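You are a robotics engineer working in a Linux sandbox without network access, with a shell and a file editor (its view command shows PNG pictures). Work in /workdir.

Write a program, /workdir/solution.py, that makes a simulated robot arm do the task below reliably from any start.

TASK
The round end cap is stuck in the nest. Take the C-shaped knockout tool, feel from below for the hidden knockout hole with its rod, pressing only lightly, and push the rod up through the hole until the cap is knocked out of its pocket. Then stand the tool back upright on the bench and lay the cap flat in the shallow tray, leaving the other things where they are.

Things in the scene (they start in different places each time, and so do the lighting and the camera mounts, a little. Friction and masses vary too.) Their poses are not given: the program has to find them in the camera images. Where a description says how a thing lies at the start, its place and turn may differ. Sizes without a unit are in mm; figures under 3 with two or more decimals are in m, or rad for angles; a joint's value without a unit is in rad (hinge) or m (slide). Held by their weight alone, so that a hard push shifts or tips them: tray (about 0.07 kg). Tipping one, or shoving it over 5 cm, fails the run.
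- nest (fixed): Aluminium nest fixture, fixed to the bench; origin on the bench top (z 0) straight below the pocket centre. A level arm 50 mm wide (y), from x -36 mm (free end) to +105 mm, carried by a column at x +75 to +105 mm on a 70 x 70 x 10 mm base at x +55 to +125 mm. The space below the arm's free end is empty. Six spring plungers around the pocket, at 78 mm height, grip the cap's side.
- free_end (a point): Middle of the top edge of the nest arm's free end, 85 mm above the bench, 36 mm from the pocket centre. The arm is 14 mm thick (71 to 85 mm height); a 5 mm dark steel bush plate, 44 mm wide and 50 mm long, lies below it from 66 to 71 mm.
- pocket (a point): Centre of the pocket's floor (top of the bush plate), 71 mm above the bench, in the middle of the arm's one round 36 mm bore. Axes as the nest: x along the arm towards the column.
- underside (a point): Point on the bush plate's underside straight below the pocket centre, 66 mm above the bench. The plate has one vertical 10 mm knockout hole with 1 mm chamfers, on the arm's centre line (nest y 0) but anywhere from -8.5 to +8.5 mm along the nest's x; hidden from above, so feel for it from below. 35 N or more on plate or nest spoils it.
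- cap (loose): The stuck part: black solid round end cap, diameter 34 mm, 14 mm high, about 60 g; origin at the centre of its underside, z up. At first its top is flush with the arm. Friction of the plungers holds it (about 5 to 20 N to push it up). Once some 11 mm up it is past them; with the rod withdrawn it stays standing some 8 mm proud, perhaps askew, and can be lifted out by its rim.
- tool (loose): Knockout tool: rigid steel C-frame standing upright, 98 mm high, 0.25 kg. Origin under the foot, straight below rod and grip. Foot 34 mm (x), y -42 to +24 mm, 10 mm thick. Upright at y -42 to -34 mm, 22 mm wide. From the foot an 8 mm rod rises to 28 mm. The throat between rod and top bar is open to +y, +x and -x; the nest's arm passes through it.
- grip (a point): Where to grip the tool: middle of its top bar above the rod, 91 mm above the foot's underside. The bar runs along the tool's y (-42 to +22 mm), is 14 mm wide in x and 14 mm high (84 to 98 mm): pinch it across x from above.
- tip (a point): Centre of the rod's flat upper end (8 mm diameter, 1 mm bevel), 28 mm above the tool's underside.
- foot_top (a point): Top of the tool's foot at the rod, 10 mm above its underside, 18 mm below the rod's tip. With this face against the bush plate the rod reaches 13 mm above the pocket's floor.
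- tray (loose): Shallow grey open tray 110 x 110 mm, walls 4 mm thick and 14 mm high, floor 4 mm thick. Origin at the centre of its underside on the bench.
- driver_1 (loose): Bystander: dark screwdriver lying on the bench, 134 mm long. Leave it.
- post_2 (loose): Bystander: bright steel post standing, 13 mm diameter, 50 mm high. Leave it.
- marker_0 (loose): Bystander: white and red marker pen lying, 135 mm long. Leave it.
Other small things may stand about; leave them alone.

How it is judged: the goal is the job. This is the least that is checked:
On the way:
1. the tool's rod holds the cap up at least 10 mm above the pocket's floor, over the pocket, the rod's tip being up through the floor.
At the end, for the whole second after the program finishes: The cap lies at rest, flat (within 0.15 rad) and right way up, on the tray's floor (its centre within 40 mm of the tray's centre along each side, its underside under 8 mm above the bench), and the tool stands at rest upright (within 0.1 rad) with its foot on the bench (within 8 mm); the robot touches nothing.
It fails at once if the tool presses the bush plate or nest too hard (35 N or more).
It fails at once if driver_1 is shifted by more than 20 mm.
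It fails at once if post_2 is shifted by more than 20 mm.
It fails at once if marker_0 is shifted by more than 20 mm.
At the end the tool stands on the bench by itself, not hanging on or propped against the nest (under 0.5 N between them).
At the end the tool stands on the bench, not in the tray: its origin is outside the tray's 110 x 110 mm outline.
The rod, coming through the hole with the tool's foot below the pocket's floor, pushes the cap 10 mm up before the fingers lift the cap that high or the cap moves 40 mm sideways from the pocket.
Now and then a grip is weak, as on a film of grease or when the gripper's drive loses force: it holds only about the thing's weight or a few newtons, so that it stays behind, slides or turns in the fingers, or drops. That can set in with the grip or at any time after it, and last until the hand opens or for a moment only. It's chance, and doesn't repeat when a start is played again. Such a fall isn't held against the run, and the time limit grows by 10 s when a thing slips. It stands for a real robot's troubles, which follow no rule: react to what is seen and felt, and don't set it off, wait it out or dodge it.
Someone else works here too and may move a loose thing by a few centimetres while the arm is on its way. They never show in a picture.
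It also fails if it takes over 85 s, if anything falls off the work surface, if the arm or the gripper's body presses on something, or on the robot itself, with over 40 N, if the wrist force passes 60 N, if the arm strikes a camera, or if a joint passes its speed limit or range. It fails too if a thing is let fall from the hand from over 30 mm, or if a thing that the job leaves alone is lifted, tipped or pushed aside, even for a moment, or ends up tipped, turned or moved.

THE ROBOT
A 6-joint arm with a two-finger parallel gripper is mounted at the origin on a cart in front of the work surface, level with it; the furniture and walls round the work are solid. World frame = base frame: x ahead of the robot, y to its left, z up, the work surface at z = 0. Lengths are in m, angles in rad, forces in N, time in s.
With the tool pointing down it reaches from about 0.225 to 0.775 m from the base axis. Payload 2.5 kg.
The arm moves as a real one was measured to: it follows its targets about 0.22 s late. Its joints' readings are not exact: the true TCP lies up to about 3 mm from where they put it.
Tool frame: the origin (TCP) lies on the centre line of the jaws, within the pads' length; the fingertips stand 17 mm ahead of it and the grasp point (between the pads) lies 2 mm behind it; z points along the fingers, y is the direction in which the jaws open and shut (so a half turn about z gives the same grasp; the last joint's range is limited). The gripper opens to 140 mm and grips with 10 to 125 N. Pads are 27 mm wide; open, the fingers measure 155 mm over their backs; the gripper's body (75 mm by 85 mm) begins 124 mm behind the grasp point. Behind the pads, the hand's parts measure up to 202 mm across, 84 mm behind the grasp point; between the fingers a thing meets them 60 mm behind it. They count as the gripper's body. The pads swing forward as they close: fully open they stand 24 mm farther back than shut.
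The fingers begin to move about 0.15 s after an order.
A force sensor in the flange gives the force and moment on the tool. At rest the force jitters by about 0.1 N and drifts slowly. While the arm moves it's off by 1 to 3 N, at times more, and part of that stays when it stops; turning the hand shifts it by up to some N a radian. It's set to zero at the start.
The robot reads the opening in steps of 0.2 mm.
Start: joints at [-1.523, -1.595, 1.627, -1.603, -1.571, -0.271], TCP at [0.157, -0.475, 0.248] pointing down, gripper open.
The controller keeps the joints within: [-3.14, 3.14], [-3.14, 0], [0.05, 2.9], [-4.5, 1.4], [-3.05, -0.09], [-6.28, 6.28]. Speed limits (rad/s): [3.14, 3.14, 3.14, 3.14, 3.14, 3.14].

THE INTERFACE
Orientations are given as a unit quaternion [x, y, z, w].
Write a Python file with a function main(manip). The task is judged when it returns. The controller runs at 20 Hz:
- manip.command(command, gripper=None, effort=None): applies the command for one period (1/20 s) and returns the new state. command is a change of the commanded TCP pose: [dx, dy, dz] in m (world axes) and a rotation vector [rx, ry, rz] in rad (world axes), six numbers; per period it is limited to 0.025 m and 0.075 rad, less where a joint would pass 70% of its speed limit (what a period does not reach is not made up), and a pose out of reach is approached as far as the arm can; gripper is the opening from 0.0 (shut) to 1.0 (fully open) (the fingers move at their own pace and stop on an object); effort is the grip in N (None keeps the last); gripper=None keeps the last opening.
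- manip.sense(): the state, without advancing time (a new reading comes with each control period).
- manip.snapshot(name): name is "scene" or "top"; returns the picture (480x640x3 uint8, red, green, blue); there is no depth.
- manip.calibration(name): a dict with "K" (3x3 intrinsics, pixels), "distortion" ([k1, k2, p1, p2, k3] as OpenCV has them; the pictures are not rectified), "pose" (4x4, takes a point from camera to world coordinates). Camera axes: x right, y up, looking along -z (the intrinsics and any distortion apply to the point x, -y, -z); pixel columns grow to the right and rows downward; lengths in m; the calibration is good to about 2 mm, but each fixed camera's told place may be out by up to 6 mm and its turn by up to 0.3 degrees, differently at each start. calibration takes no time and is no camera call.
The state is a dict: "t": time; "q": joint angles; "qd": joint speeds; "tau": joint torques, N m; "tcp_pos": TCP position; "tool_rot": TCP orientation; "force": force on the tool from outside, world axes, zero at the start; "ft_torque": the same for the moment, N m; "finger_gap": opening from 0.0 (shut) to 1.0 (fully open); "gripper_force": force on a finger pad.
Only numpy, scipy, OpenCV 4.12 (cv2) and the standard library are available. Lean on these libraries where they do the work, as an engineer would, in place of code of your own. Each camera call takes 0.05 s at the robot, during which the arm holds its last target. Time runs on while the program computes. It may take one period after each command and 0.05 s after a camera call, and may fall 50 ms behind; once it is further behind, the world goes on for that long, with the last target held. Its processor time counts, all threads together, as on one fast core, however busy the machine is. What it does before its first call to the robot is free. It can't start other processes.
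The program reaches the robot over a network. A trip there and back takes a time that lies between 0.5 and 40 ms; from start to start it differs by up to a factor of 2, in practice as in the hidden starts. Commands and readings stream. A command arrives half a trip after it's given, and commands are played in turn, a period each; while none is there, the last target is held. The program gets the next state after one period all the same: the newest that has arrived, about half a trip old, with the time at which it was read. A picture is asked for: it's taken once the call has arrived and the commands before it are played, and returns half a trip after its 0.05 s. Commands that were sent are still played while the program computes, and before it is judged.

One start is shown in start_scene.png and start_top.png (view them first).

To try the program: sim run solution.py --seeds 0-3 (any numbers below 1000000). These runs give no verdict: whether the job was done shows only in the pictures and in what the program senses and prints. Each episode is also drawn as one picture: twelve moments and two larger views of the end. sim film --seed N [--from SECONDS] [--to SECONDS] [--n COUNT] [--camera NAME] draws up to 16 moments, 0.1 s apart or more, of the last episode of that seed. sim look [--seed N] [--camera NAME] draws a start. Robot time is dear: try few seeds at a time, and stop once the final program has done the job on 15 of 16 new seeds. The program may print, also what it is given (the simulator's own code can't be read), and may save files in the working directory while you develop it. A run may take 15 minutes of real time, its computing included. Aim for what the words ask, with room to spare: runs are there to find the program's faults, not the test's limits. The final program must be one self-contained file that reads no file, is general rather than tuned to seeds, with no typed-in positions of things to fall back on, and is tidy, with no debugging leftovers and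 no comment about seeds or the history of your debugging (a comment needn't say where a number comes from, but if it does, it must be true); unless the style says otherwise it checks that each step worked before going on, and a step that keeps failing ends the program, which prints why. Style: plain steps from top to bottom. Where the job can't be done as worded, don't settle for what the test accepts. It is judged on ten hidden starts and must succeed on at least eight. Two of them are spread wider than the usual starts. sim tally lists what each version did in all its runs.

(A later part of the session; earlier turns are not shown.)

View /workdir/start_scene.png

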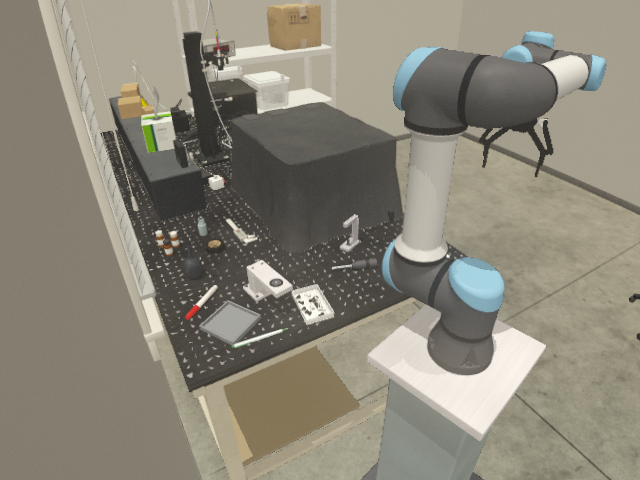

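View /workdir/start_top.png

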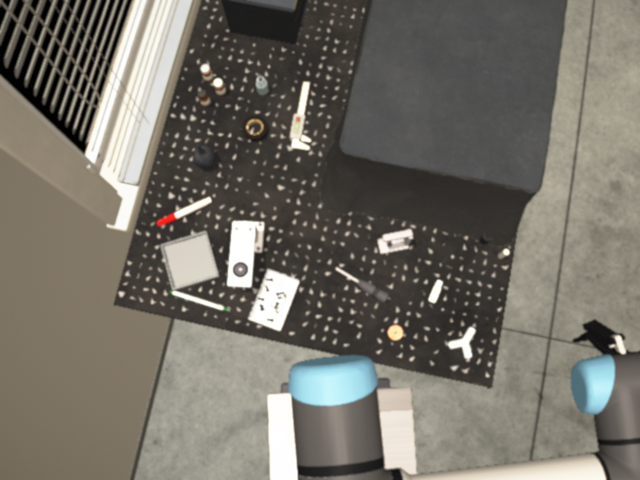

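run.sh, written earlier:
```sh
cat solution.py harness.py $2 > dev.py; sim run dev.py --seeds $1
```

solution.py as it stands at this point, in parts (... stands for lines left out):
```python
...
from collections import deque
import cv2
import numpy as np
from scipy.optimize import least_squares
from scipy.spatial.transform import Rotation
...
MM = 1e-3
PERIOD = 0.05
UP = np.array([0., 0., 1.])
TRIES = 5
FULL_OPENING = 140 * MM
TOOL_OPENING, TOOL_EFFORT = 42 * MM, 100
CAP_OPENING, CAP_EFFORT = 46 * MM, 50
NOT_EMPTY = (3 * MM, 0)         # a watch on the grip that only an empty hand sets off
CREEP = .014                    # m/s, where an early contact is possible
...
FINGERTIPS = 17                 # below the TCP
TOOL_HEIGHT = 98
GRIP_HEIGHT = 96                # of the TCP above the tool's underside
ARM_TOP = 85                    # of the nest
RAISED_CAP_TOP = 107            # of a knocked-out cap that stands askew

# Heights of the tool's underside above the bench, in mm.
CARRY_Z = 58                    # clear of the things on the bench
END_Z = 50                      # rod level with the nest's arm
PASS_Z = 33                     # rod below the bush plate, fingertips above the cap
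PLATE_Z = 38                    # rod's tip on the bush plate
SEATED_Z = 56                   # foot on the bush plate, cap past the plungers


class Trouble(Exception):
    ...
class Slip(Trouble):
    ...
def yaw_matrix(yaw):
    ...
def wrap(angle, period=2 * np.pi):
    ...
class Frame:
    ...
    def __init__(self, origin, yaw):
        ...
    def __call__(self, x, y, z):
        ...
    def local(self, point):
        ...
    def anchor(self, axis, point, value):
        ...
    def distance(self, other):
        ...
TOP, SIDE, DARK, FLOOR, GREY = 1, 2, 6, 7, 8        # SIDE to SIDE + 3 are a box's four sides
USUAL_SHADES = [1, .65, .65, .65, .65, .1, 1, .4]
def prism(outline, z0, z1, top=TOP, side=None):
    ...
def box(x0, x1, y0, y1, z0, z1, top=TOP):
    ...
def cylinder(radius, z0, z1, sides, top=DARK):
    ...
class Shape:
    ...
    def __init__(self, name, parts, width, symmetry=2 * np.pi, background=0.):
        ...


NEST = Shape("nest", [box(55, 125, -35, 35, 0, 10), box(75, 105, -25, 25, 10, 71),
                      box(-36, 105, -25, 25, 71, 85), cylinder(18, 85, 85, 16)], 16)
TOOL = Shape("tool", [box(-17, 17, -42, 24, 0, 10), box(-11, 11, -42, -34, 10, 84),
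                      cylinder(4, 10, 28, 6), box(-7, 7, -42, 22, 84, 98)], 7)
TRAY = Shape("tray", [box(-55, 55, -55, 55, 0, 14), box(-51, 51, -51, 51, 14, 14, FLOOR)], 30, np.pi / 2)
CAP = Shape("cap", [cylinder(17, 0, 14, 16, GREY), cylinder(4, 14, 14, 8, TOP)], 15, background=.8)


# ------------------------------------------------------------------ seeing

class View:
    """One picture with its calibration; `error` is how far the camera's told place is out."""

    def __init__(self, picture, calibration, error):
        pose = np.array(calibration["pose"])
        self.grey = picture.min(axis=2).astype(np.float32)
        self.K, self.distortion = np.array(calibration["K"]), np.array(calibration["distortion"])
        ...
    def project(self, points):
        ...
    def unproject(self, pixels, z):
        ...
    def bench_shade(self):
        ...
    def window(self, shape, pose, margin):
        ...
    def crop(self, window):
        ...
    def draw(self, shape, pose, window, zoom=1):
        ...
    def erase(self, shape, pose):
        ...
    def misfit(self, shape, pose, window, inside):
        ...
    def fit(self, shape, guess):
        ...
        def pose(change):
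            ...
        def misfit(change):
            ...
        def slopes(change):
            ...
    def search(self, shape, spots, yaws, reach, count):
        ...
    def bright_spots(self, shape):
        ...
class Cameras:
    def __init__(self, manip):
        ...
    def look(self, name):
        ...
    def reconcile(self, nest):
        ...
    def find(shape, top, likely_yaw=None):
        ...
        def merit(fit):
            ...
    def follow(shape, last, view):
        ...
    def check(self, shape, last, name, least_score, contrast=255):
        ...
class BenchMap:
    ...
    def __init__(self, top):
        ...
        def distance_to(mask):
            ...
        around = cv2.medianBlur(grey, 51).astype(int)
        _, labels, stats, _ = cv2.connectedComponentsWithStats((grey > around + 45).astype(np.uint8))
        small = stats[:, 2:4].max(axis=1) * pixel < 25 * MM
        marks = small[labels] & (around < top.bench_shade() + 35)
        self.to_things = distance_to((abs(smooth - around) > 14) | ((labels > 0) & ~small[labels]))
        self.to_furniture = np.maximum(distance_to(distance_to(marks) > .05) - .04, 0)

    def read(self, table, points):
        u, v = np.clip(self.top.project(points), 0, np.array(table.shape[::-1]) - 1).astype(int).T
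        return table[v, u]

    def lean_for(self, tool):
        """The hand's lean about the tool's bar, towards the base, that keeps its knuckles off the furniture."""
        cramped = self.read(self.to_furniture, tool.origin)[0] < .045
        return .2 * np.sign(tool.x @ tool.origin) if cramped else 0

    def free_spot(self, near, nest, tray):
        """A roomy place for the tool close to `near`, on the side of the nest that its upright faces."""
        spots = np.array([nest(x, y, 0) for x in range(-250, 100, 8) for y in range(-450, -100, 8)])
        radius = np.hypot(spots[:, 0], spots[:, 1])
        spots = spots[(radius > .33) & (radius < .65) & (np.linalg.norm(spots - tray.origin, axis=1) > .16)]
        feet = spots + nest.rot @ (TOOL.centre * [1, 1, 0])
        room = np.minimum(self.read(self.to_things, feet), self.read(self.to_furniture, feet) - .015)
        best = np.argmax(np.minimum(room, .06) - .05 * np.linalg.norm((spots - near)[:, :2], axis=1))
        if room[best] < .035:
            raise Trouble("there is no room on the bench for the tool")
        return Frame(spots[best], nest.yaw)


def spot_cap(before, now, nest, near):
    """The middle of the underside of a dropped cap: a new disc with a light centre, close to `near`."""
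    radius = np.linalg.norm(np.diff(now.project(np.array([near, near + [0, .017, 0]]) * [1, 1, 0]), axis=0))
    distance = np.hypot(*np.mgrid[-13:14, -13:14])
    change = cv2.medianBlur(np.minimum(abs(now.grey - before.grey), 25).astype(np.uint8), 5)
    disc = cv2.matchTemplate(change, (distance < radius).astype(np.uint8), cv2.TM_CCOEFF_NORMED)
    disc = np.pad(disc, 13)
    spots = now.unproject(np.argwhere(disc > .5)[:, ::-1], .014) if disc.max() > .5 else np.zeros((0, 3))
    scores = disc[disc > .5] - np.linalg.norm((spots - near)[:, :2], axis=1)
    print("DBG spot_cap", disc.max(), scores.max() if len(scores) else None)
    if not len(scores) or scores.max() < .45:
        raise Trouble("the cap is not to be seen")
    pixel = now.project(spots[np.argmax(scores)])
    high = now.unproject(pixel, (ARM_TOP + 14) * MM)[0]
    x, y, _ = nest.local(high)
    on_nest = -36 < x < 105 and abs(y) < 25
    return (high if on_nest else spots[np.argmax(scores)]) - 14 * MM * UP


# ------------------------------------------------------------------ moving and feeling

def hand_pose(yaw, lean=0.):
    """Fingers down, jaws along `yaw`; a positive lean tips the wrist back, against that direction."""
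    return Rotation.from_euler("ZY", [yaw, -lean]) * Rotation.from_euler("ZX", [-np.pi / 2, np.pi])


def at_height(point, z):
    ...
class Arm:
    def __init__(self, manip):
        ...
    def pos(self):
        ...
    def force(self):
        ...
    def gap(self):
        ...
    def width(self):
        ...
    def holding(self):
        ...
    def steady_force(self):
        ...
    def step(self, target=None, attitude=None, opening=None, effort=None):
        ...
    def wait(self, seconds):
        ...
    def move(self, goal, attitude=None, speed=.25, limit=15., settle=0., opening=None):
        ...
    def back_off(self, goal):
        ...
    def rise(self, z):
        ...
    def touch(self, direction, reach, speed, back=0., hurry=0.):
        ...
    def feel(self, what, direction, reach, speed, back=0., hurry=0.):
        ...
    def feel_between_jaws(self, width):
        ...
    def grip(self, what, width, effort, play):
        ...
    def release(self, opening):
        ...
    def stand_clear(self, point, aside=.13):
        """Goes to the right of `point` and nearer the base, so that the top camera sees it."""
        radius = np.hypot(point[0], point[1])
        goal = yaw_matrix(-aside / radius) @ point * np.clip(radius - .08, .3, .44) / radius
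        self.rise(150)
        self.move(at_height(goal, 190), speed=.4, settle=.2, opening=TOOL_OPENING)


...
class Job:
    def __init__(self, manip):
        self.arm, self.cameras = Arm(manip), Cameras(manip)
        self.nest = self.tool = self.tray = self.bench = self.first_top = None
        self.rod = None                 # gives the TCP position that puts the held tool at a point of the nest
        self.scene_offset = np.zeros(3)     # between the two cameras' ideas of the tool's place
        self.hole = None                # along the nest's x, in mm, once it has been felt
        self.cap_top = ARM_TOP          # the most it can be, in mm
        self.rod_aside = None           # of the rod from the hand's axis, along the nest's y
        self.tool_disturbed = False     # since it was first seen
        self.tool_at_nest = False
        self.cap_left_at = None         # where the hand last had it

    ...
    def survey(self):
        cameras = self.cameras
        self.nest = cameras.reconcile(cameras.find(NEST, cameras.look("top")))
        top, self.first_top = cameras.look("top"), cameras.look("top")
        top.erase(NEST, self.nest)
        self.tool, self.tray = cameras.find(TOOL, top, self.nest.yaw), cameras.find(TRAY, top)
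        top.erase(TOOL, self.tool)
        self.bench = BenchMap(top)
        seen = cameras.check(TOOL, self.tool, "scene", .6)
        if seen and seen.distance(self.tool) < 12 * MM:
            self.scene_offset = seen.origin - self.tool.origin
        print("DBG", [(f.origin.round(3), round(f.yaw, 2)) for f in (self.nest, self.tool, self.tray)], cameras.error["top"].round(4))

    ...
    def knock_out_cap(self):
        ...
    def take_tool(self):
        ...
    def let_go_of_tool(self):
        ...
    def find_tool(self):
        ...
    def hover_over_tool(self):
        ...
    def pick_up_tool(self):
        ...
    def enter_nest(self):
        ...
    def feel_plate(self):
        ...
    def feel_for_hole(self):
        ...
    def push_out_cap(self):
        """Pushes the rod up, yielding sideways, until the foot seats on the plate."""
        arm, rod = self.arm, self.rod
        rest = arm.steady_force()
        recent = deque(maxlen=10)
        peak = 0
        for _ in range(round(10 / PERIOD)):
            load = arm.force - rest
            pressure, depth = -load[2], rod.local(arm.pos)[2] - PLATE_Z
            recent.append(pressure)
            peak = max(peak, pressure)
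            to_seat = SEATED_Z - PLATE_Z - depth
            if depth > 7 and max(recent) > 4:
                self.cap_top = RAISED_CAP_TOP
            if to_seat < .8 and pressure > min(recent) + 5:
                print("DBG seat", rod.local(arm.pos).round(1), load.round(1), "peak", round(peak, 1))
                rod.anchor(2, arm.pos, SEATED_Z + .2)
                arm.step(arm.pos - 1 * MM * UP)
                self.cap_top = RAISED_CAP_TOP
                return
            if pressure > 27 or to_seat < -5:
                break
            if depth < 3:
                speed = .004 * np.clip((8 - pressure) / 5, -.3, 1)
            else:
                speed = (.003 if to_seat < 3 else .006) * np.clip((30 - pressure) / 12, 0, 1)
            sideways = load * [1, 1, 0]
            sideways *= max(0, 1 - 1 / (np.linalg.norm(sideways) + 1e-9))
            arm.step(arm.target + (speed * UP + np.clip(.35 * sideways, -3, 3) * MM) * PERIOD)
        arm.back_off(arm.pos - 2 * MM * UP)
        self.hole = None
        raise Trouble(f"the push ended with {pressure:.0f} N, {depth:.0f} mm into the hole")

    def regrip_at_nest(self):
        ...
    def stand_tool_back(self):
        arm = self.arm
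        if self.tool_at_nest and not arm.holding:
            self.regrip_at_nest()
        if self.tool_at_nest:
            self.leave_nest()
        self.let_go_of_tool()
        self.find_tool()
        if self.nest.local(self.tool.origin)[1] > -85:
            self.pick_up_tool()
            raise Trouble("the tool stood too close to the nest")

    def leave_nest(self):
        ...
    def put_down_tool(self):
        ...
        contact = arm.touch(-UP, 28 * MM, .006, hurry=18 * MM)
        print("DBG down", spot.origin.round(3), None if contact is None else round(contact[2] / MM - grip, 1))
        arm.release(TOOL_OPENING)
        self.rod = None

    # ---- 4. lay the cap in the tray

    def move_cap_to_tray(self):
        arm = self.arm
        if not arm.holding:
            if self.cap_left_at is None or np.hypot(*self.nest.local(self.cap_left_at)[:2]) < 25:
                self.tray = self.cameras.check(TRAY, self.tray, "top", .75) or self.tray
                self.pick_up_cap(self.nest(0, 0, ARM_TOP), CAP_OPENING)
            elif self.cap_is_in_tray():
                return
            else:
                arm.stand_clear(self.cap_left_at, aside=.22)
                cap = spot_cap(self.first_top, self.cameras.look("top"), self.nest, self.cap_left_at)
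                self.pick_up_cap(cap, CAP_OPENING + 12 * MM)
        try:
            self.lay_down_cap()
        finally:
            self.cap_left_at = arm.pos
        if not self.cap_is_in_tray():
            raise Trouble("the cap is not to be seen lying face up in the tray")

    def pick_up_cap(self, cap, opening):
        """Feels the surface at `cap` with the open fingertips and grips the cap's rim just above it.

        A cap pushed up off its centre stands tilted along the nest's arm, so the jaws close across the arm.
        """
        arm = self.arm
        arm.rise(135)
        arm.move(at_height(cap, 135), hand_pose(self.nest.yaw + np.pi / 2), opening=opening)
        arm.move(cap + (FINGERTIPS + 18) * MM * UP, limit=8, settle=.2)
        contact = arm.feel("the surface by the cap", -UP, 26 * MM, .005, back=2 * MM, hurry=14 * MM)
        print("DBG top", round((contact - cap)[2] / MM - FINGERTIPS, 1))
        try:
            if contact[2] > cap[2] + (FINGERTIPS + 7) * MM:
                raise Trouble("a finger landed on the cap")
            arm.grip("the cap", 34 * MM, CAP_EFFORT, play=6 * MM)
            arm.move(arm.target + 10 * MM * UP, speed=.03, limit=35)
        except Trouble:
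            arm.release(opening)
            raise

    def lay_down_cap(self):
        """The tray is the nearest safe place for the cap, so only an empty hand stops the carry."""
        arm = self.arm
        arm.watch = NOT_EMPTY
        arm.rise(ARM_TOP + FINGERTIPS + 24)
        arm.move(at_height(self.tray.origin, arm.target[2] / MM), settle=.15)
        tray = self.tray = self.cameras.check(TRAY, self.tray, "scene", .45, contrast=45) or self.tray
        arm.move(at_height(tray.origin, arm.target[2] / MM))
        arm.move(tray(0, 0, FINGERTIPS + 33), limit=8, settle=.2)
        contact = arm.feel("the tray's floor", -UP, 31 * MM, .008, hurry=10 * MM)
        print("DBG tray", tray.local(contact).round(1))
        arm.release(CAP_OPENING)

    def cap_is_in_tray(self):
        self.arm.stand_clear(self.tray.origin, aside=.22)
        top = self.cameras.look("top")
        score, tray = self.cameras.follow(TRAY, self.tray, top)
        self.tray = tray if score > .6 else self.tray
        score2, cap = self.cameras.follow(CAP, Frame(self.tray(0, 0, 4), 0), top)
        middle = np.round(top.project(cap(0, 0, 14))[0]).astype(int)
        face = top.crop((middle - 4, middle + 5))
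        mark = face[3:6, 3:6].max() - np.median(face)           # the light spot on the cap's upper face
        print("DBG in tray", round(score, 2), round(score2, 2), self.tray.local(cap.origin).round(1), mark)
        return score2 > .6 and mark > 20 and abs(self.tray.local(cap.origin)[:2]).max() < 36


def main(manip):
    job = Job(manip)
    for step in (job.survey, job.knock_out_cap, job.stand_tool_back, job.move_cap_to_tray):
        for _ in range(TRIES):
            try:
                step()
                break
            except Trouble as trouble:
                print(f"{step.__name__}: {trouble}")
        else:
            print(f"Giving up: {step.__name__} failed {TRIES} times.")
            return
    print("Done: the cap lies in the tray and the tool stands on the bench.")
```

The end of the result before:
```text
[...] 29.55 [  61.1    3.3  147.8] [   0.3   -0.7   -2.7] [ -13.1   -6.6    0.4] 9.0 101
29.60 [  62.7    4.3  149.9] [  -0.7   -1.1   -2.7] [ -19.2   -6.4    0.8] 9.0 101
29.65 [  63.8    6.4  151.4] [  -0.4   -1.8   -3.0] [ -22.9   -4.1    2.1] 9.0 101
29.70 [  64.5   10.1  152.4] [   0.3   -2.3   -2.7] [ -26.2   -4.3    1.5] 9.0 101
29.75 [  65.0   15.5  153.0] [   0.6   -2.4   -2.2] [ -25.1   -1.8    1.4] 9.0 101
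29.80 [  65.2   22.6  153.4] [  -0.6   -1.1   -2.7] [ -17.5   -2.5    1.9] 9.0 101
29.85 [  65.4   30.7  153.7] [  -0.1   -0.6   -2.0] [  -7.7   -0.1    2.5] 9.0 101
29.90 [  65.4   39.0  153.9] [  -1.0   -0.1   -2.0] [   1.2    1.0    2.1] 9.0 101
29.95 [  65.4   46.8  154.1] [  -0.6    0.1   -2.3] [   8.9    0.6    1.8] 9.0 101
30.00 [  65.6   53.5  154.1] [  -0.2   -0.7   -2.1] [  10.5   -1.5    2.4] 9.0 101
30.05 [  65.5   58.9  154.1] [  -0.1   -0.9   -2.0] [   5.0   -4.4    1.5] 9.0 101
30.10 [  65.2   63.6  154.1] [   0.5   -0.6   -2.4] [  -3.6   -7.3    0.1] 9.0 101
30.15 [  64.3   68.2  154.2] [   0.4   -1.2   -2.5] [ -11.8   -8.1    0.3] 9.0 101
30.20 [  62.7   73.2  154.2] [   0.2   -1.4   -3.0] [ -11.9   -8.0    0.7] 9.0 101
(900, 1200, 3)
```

```bash
cd /workdir; python3 - <<'E'
import pickle,numpy as np,glob
np.set_printoptions(linewidth=220,suppress=True,formatter={'float':'{:4.1f}'.format})
for f in sorted(glob.glob('logs/*.pkl')):
  L,P,C=pickle.load(open(f,'rb')); g=[l[4] for l in L if l[0]=='push_out_cap']
  if len(g)<50: continue
  z=np.array([s['tcp_pos'][2] for s in g])*1e3; z-=z[-1]-13.1; F=np.array([s['force'] for s in g]); F=-(F-F[:6].mean(0))[:,2]
  t=[l[4]['tcp_pos'][2] for l in L if l[0]=='lay_down_cap']
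  T=np.array([s['ft_torque'] for s in g])
  print(f[5:11],np.interp(np.arange(1,13,.5),z,F),'tray %.0f'%(min(t)*1e3 if t else 0))
E
```

```text
170611 [ 5.6  6.5  6.5  6.2  6.0  6.1  6.2  6.2  6.2  6.4  6.2  6.3  2.3  0.7  0.5  0.6  0.8  1.0  1.2  1.0  1.4  0.9  0.7  1.1] tray 36
175310 [ 5.3  5.1  5.3  5.7  5.3  5.1  5.1  4.8  5.3  5.0  5.1  4.7  3.5  1.0  0.9  0.8  0.7  0.4  0.4  1.0  1.0  1.0  1.0  1.0] tray 31
175673 [ 5.2  6.3  6.4  6.6  6.7  6.8  6.8  6.4  6.6  6.9  6.3  4.1  0.8  1.1  1.1  1.3  1.4  1.3  1.3  1.3  1.4  1.6  1.9  1.6] tray 41
178248 [ 6.0  5.9  6.4  6.2  6.1  6.3  6.4  6.4  6.4  6.5  6.2  6.3  3.4  1.0  1.2  0.9  1.1  1.9  1.7  1.7  1.6  1.7  1.9  2.1] tray 34
183159 [ 5.7  5.6  6.4  6.2  6.2  6.2  6.3  6.5  6.0  5.9  6.1  6.2  4.0  1.6  1.4  1.4  1.2  1.6  1.6  1.7  1.7  1.9  1.8  1.9] tray 36
185237 [ 5.8  5.9  6.1  6.2  6.0  6.3  6.5  6.2  6.2  5.8  6.1  5.7  4.7  0.1  0.3  0.6  0.7  0.7  0.8  0.8  1.0  0.5  0.7  0.8] tray 0
186064 [ 4.2  4.9  5.8  6.6  6.9  6.4  6.2  5.8  5.7  5.6  5.8  5.6  1.2  0.4  0.5  0.3  0.6  0.6  0.5  0.4  0.5  0.8  1.1  1.0] tray 37
187540 [ 6.3  6.4  7.0  6.7  6.8  7.0  6.9  6.9  7.0  7.2  7.0  6.9  2.1  0.5  0.8  1.0  1.4  1.2  1.1  0.8  0.8  1.0  1.0  1.3] tray 31
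190310 [ 6.7  6.6  6.7  6.7  6.1  6.0  6.4  6.4  6.5  6.4  6.0  6.2  3.8  0.4  1.2  0.8  1.2  1.2  0.6  1.4  1.5  1.5  1.4  1.5] tray 0
192622 [ 5.4  5.4  5.6  5.9  6.1  6.0  5.9  6.1  6.1  6.1  5.7  3.3  0.1  0.1 -0.1  0.1  0.1  0.2  0.2 -0.1 -0.0  1.0  0.8  0.9] tray 36
198178 [ 4.2  4.7  4.6  4.8  4.7  4.6  4.7  4.6  4.4  4.5  4.3  4.5  4.3  1.4 -0.0  0.0  0.1  0.5  0.8  0.9  0.4  0.6  0.5  0.8] tray 28
202758 [ 5.4  5.2  5.4  5.6  5.5  5.6  5.6  5.7  6.0  5.8  5.7  5.3  4.3  0.7  0.4  0.3  0.3  0.1  0.3  0.2  0.3  0.5  0.6  0.6] tray 28
203229 [ 6.4  6.3  6.1  6.1  6.2  5.9  6.0  6.2  6.0  6.2  6.4  6.2  2.1  0.6  0.6  0.6  1.4  0.8  1.1  0.8  0.8  0.9  1.0  0.8] tray 31
203909 [ 5.2  5.5  5.0  5.1  5.2  5.0  5.4  5.4  5.2  5.1  5.0  4.0  0.6  0.6  0.7  0.6  1.1  1.1  1.1  1.2  1.2  1.3  1.2  0.7] tray 41
204038 [ 5.3  5.1  5.2  5.4  5.1  5.2  5.2  5.2  5.1  5.0  4.9  4.4  1.9 -0.3  0.0  0.1  0.4  0.0  0.6  0.5  0.8  0.5  0.7  0.3] tray 28
204261 [ 4.6  5.2  5.3  5.9  5.9  5.6  5.8  6.2  6.0  6.0  5.8  5.6  3.3  0.5  0.3  0.2  0.3  0.6  0.2  0.0  0.4  1.0  1.0  0.8] tray 23
204591 [ 5.3  5.5  5.6  5.9  6.0  6.0  5.8  5.8  5.8  5.3  5.8  5.6  5.0  1.3  0.9  0.8  0.3  0.6  0.4  0.2  0.2  0.2  0.4  0.0] tray 0
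205171 [ 3.1  6.1  5.9  5.8  5.3  5.4  5.7  5.6  5.5  5.5  5.6  5.5  5.6  5.0  1.7  0.9  1.5  1.3  1.1  1.4  1.2  0.9  1.1  1.1] tray 32
205358 [ 6.7  6.4  7.0  6.7  6.7  6.3  6.3  6.1  6.1  6.2  6.1  6.1  4.9 -0.3 -0.5  0.1  0.2  0.1  0.3  0.4  0.9  0.9  1.1  1.2] tray 110
205560 [ 6.5  6.3  6.6  6.7  6.7  6.7  7.0  6.6  6.4  6.7  6.4  4.0  0.5  0.4  0.4  0.7  0.5  0.8  0.8  0.9  0.5  0.5  0.3  0.3] tray 36
206228 [ 5.3  5.8  5.8  5.7  6.0  6.1  5.9  6.2  6.1  6.1  5.9  5.9  3.0  0.4  0.7  1.0  1.5  1.3  0.7  0.7  0.7  1.0  0.7  0.9] tray 28
206621 [ 3.3  5.5  5.3  5.3  5.3  5.1  5.1  5.2  5.1  5.2  5.2  4.9  5.2  5.0  3.2  0.4  0.7  0.7  1.2  0.9  0.9  0.6  0.9  0.5] tray 28
210675 [ 4.7  4.6  4.9  4.7  4.5  4.6  4.7  4.9  4.7  4.4  4.5  4.2  2.8  0.4  0.2  0.3  0.2  0.2  0.3  0.4  0.5  0.8  0.7  0.9] tray 28
```

```bash
cd /workdir; python3 - <<'E'
s=open('solution.py').read()
def rep(a,b,n=1):
    global s
    assert s.count(a)>=1,a
    s=s.replace(a,b)
def between(a,b,new):
    global s
    i=s.index(a); j=s.index(b,i); s=s[:i]+new+s[j:]
between("def spot_cap(","# ------------------------------------------------------------------ moving",'''def spot_cap(before, now, nest):
    """Where a stray cap lies, on the nest's arm or on the bench: a new dark patch of its size in both cameras."""
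    places = [(x, y, ARM_TOP) for x in range(-36, 105, 2) for y in range(-25, 26, 2)]
    places += [(x, y, 0) for x in range(-200, 200, 2) for y in range(-70, 400, 2)]
    places = np.array(places) * MM @ nest.rot.T + nest.origin
    scores = 0
    for old, new in zip(before, now):
        evidence = np.where(new.grey > 150, -1, np.where(abs(new.grey - old.grey) > 12, 1, -.2))
        window = new.window(POCKET, nest, 2)
        (u0, v0), (u1, v1) = window
        evidence[v0:v1, u0:u1][new.draw(POCKET, nest, window) > 0] = 0
        patch = (new.draw(CAP, nest, new.window(CAP, nest, 1)) > 0).astype(float)
        scores += read(cv2.filter2D(evidence, -1, patch / patch.sum()), new.project(places + CAP.centre)) / len(now)
    print("DBG spot_cap", scores.max().round(2), nest.local(places[np.argmax(scores)]).round())
    return places[np.argmax(scores)] if scores.max() > .25 else None


''')
between("    def read(self, table","    def lean_for","")
rep("self.read(self.to_furniture, tool.origin)","read(self.to_furniture, self.top.project(tool.origin))")
rep('''        feet = spots + nest.rot @ (TOOL.centre * [1, 1, 0])
        room = np.minimum(self.read(self.to_things, feet), self.read(self.to_furniture, feet) - .015)''','''        feet = self.top.project(spots + nest.rot @ (TOOL.centre * [1, 1, 0]))
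        room = np.minimum(read(self.to_things, feet), read(self.to_furniture, feet) - .015)''')
rep('''class View:''','''def read(image, pixels):
    u, v = np.round(np.clip(pixels, 0, np.array(image.shape[::-1]) - 1)).astype(int).T
    return image[v, u]


class View:''')
rep('''CAP = Shape(''','''POCKET = Shape("pocket", [cylinder(19, 85, 85, 16)], 15)
CAP = Shape(''')
rep("range(-450, -100, 8)","range(-450, -112, 8)"); rep("[1] > -85:","[1] > -75:")
rep("END_Z = 50 ","END_Z = 53 "); rep("to_seat < -5","to_seat < -8")
rep("top, self.first_top = cameras.look(\"top\"), cameras.look(\"top\")","self.first_views = cameras.look(\"top\"), cameras.look(\"scene\")\n        top = cameras.look(\"top\")")
rep("self.bench = self.first_top = None","self.bench = self.first_views = None\n        self.home = self.arm.target, self.arm.attitude")
rep("self.cap_left_at = None         # where the hand last had it","self.cap_in_pocket = True       # as far as is known")
between("    def move_cap_to_tray","def main",'''    def move_cap_to_tray(self):
        arm = self.arm
        if arm.holding:
            self.lay_down_cap()
        elif self.cap_in_pocket:
            self.tray = self.cameras.check(TRAY, self.tray, "top", .75) or self.tray
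            self.pick_cap_from_pocket()
            self.lay_down_cap()
        cap, face_up = self.look_in_tray()
        if cap is None:
            self.pick_up_stray_cap()
            self.lay_down_cap()
            cap, face_up = self.look_in_tray()
        if cap is not None and not face_up:
            self.turn_cap_over(cap)
            cap, face_up = self.look_in_tray()
        if cap is None or not face_up:
            raise Trouble("the cap is not to be seen lying face up in the tray")

    def across_nest(self, tilt=0.):
        """Jaws across the nest's arm; a positive tilt tips the wrist towards the arm's free end."""
        return Rotation.from_rotvec(-tilt * self.nest.y) * hand_pose(self.nest.yaw + np.pi / 2)

    def pick_cap_from_pocket(self):
        """Feels the nest's top with the open fingertips and grips the cap's rim just above it.

        A cap pushed up off its centre stands tilted along the nest's arm, so the jaws close across the arm.
        """
        arm, nest = self.arm, self.nest
        self.cap_in_pocket = False
        arm.rise(135)
        arm.move(nest(0, 0, 135), self.across_nest(), opening=CAP_OPENING)
        arm.move(nest(0, 0, ARM_TOP + FINGERTIPS + 18), limit=8, settle=.2)
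        contact = arm.feel("the nest's top", -UP, 26 * MM, .005, back=2 * MM, hurry=14 * MM)
        print("DBG top", round(contact[2] / MM - FINGERTIPS - ARM_TOP, 1))
        if contact[2] > (ARM_TOP + FINGERTIPS + 5) * MM:
            raise Trouble("a finger landed on the cap")
        try:
            self.grip_cap()
        except Slip:
            self.cap_in_pocket = True
            raise

    def pick_up_stray_cap(self):
        """Looks for the cap with the arm where it was for the first pictures, and picks it up."""
        arm = self.arm
        arm.rise(190)
        arm.move(*self.home, speed=.4, settle=.3)
        cap = spot_cap(self.first_views, (self.cameras.look("top"), self.cameras.look("scene")), self.nest)
        if cap is None:
            self.cap_in_pocket = True
            raise Trouble("the cap is not to be seen, unless it is in the pocket")
        self.reach_for_cap(cap, self.across_nest())
        self.grip_cap()

    def reach_for_cap(self, cap, attitude):
        """Straddles a cap that lies flat with its underside's middle at `cap`."""
        arm = self.arm
        arm.move(at_height(cap, 160), attitude, speed=.4, opening=CAP_OPENING + 10 * MM)
        arm.move(cap + (FINGERTIPS + 22) * MM * UP, limit=8, settle=.2)
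        arm.move(cap + (FINGERTIPS + 6) * MM * UP, speed=.01, limit=4, settle=.2)

    def grip_cap(self):
        """Grips and lifts a little; a grip that fails so low is simply undone."""
        arm = self.arm
        start = arm.target
        try:
            arm.grip("the cap", 34 * MM, CAP_EFFORT, play=6 * MM)
            arm.move(arm.target + 10 * MM * UP, speed=.03, limit=35)
        except Trouble:
            if arm.holding:
                arm.watch = None
                arm.touch(-UP, max(arm.target[2] - start[2], 0), CREEP)
            arm.release(CAP_OPENING)
            raise

    def lay_down_cap(self):
        """The tray is the nearest safe place for the cap, so only an empty hand stops the carry."""
        arm, tray = self.arm, self.tray
        arm.watch = NOT_EMPTY
        arm.rise(ARM_TOP + FINGERTIPS + 25)
        arm.move(at_height(tray.origin, arm.target[2] / MM), self.across_nest())
        arm.move(tray(0, 0, FINGERTIPS + 40), limit=12, settle=.2)
        seen = self.cameras.check(TRAY, tray, "scene", .5, contrast=45)
        if seen and seen.distance(tray) > 10 * MM:
            self.tray = seen
            arm.move(seen(0, 0, FINGERTIPS + 40), settle=.2)
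        contact = arm.feel("the tray's floor", -UP, 38 * MM, .008, hurry=17 * MM)
        print("DBG tray", tray.local(contact).round(1))
        arm.release(CAP_OPENING)

    def turn_cap_over(self, cap):
        """Rolls a face-down cap on to its rim and, with a second grip, on to its underside."""
        arm = self.arm

        def pinch(centre, tilt):
            attitude = self.across_nest(tilt)
            return centre - attitude.apply(UP) * FINGERTIPS * MM, attitude

        def roll(centre, first, last):
            for tilt in np.linspace(first, last, 5)[1:]:
                arm.move(*pinch(centre, tilt))
            arm.wait(.3)
            contact = arm.feel("the tray's floor", -UP, 20 * MM, .008)
            arm.release(CAP_OPENING - 6 * MM)
            return contact

        middle = self.tray(0, 0, 32)
        self.reach_for_cap(cap, self.across_nest(-.15))
        self.grip_cap()
        arm.move(*pinch(middle, -.15))
        roll(middle, -.15, 1.2)
        for tilt in (.9, .6, .3, 0):
            arm.move(*pinch(at_height(middle, 17), tilt))
        arm.wait(.3)
        self.grip_cap()
        roll(at_height(middle, 28), 0, .9)
        arm.move(*pinch(at_height(middle, 60), .9))
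        arm.move(at_height(middle, 150), self.across_nest())

    def look_in_tray(self):
        """The middle of the cap's underside, if it lies well inside the tray, and whether it is face up."""
        self.arm.stand_clear(self.tray.origin, aside=.22)
        top = self.cameras.look("top")
        score, tray = self.cameras.follow(TRAY, self.tray, top)
        if score > .6:
            self.tray = tray
        score, cap = self.cameras.follow(CAP, Frame(self.tray(0, 0, 4), 0), top)
        middle = np.round(top.project(cap(0, 0, 14))[0]).astype(int)
        face = top.crop((middle - 4, middle + 5))
        print("DBG in tray", round(score, 2), self.tray.local(cap.origin).round(1), face[3:6, 3:6].max() - np.median(face))
        if score < .65 or abs(self.tray.local(cap.origin)[:2]).max() > 37:
            return None, False
        return cap.origin, face[3:6, 3:6].max() > np.median(face) + 20          # the upper face has a light spot


''')
rep('''        self.rise(150)
        self.move(at_height(goal, 190), speed=.4''','''        self.rise(150)
        self.move(at_height(goal, 190), speed=.4''')
open('solution.py','w').write(s)
E
cat > f.py <<'E'
FAULTS={'170611':('lay_down_cap',1.0,'drop')}
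_lk=Job.look_in_tray
def _fake(self):
    cap,up=_lk(self)
    if abs(self.nest.origin[0]-.53)<.012 and abs(self.nest.origin[1]-.052)<.012 and not hasattr(self,'faked'):
        self.faked=1; print('>>> pretending face down'); return cap,False
    return cap,up
Job.look_in_tray=_fake
E
sh run.sh 25,30,34 f.py | grep -v "drawn\|printed\|tight\|check tray top\|check tool"
```

```text
seed 25: stopped at 85.00 s: out of time (85.0 s, 1.57 s of it while the program computed)
  peaks (forces smoothed over 0.04 s; joint_speed as a share of its limit): {'wrist_N': 16.09, 'joint_speed': 0.67}
    log 186064
      0.0 DBG [(array([ 0.522,  0.052, -0.   ]), -0.07), (array([ 0.487, -0.119, -0.   ]), 0.16), (array([ 0.509,  0.31 , -0.   ]), 0.06)] [ 0.0038  0.0005 -0.    ]
      6.2 DBG offset [10.3 -0.   2.1] lean 0.2
      7.3 DBG grip the tool's bar 14.1 [-0.2  0.4  2.4] yield 0.0
     13.2 DBG x [-28.5  -8.   52.6] aside -1.9
     17.6 DBG y [-13.2  13.6  32.8]
     17.6 DBG nest y shift 2.7
     19.8 DBG z [-13.3   0.   38.6]
     21.2 DBG hole -8.1 38.4
     25.6 DBG seat [-8.5  0.1 56.1] [ 0.6  0.5 -5.3] peak 5.9
     32.0 DBG down [ 0.452 -0.055 -0.   ] 0.3
     39.0 DBG top 0.4
     40.0 DBG grip the cap 33.7 [-0.   2.9  0.4] yield -0.9
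     43.1 DBG check tray scene 0.5 [ 3.6 -0.4  0. ] 0.01
     45.5 DBG tray [ 0.  0. 37.]
     48.0 DBG in tray 0.94 [-16.9  -5.4   4. ] 81.0
     48.0 >>> pretending face down
     52.7 DBG grip the cap 33.1 [-0.3  0.   2.1] yield 0.0
     62.4 DBG grip the cap 33.4 [-0.5  0.3  1.7] yield 0.0
     69.9 DBG in tray 0.93 [-27.1  -2.9   4. ] 1.0
     69.9 move_cap_to_tray: the cap is not to be seen lying face up in the tray
     70.4 DBG in tray 0.93 [-27.2  -2.7   4. ] 1.0
     74.3 move_cap_to_tray: met 8 N on the way, at [0.483 0.306 0.03 ]
     76.2 DBG in tray 0.93 [-27.1  -2.9   4. ] 2.0
     80.1 move_cap_to_tray: met 7 N on the way, at [0.482 0.306 0.03 ]
     82.0 DBG in tray 0.93 [-27.   -2.8   4. ] 1.0
seed 30: ran (66.2 s, 1.32 s of it while the program computed)
  peaks (forces smoothed over 0.04 s; joint_speed as a share of its limit): {'wrist_N': 14.72, 'joint_speed': 0.35}
    log 170611
      0.0 DBG [(array([ 0.466,  0.084, -0.   ]), 0.05), (array([ 0.452, -0.241, -0.   ]), 0.09), (array([ 0.509,  0.254, -0.   ]), 0.07)] [-0.0041 -0.0018 -0.    ]
      6.3 DBG offset [-2.8 -0.   0. ] lean 0
      7.1 DBG grip the tool's bar 14.1 [-0.8  0.2 -0.5] yield 0.0
     13.0 DBG x [-37.5  -8.   52.8] aside -1.3
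     17.1 DBG y [-13.2  11.2  32.8]
     17.1 DBG nest y shift 0.9
     19.1 DBG z [-13.2   0.   38. ]
     23.2 DBG hole 5.5 38.6
     27.5 DBG seat [ 5.3  0.1 55.9] [ 1.2  0.7 -6.1] peak 6.7
     34.5 DBG down [ 0.463 -0.029 -0.   ] 0.8
     41.5 DBG top 0.4
     42.5 DBG grip the cap 33.4 [-0.9  2.1  1.7] yield -1.8
       >>> FAULT ('lay_down_cap', 1.0, 'drop')
     45.1 move_cap_to_tray: the grip gave way (width 2.3 mm, 0 N)
     46.9 DBG in tray 0.58 [33.5 -2.3  4. ] 81.0
     49.3 DBG spot_cap 0.68 [ 88. 166.   0.]
     55.4 DBG grip the cap 33.4 [-0.7 -0.1  1.9] yield 0.0
     57.9 DBG check tray scene 0.48 [ 1.4 -0.1  0. ] -0.0
     62.1 DBG tray [ 0.1  0.  23.7]
     64.6 DBG in tray 0.9 [-7.1 -1.8  4. ] 90.0
     64.6 Done: the cap lies in the tray and the tool stands on the bench.
seed 34: ran (67.96 s, 1.77 s of it while the program computed)
  peaks (forces smoothed over 0.04 s; joint_speed as a share of its limit): {'wrist_N': 15.7, 'joint_speed': 0.27}
    log 204591
      0.0 DBG [(array([ 0.522,  0.173, -0.   ]), 0.09), (array([ 0.472, -0.121, -0.   ]), 0.24), (array([ 0.474,  0.263, -0.   ]), 0.24)] [-0.0033 -0.0038 -0.    ]
      7.0 DBG offset [ 2.8  0.  -0. ] lean 0
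      7.7 DBG grip the tool's bar 14.1 [-0.5  0.8  1. ] yield 0.0
      8.8 knock_out_cap: the grip gave way (width 13.9 mm, 51 N)
     11.5 DBG down [ 0.464 -0.107 -0.   ] 7.3
     18.1 DBG offset [ 1.8 -0.  -0. ] lean 0
     18.8 DBG grip the tool's bar 14.0 [-1.   0.4  1.2] yield 0.0
     24.1 DBG x [-38.4  -8.   52.6] aside 3.0
     28.2 DBG y [-13.2  10.2  32.8]
     28.2 DBG nest y shift 4.2
     30.3 DBG z [-13.2   0.   38.5]
     33.4 DBG hole 0.3 38.6
     37.8 DBG seat [ 0.1  0.  56.2] [ 1.6  0.2 -6.4] peak 6.4
     44.8 DBG down [ 0.475  0.058 -0.   ] 0.2
     51.8 DBG top 0.4
     52.4 DBG grip the cap 33.1 [-0.1 -0.2  1.4] yield 0.0
     53.8 move_cap_to_tray: the grip gave way (width 33.8 mm, 1 N)
     57.3 DBG top 0.4
     57.8 DBG grip the cap 33.1 [-0.4 -0.   1.4] yield 0.0
     60.3 DBG check tray scene 0.44 [1.6 2.  0. ] 0.0
     63.9 DBG tray [ 0.1  0.  28.1]
     66.3 DBG in tray 0.96 [-3.6 -3.6  4. ] 69.0
     66.3 Done: the cap lies in the tray and the tool stands on the bench.
3 run
```

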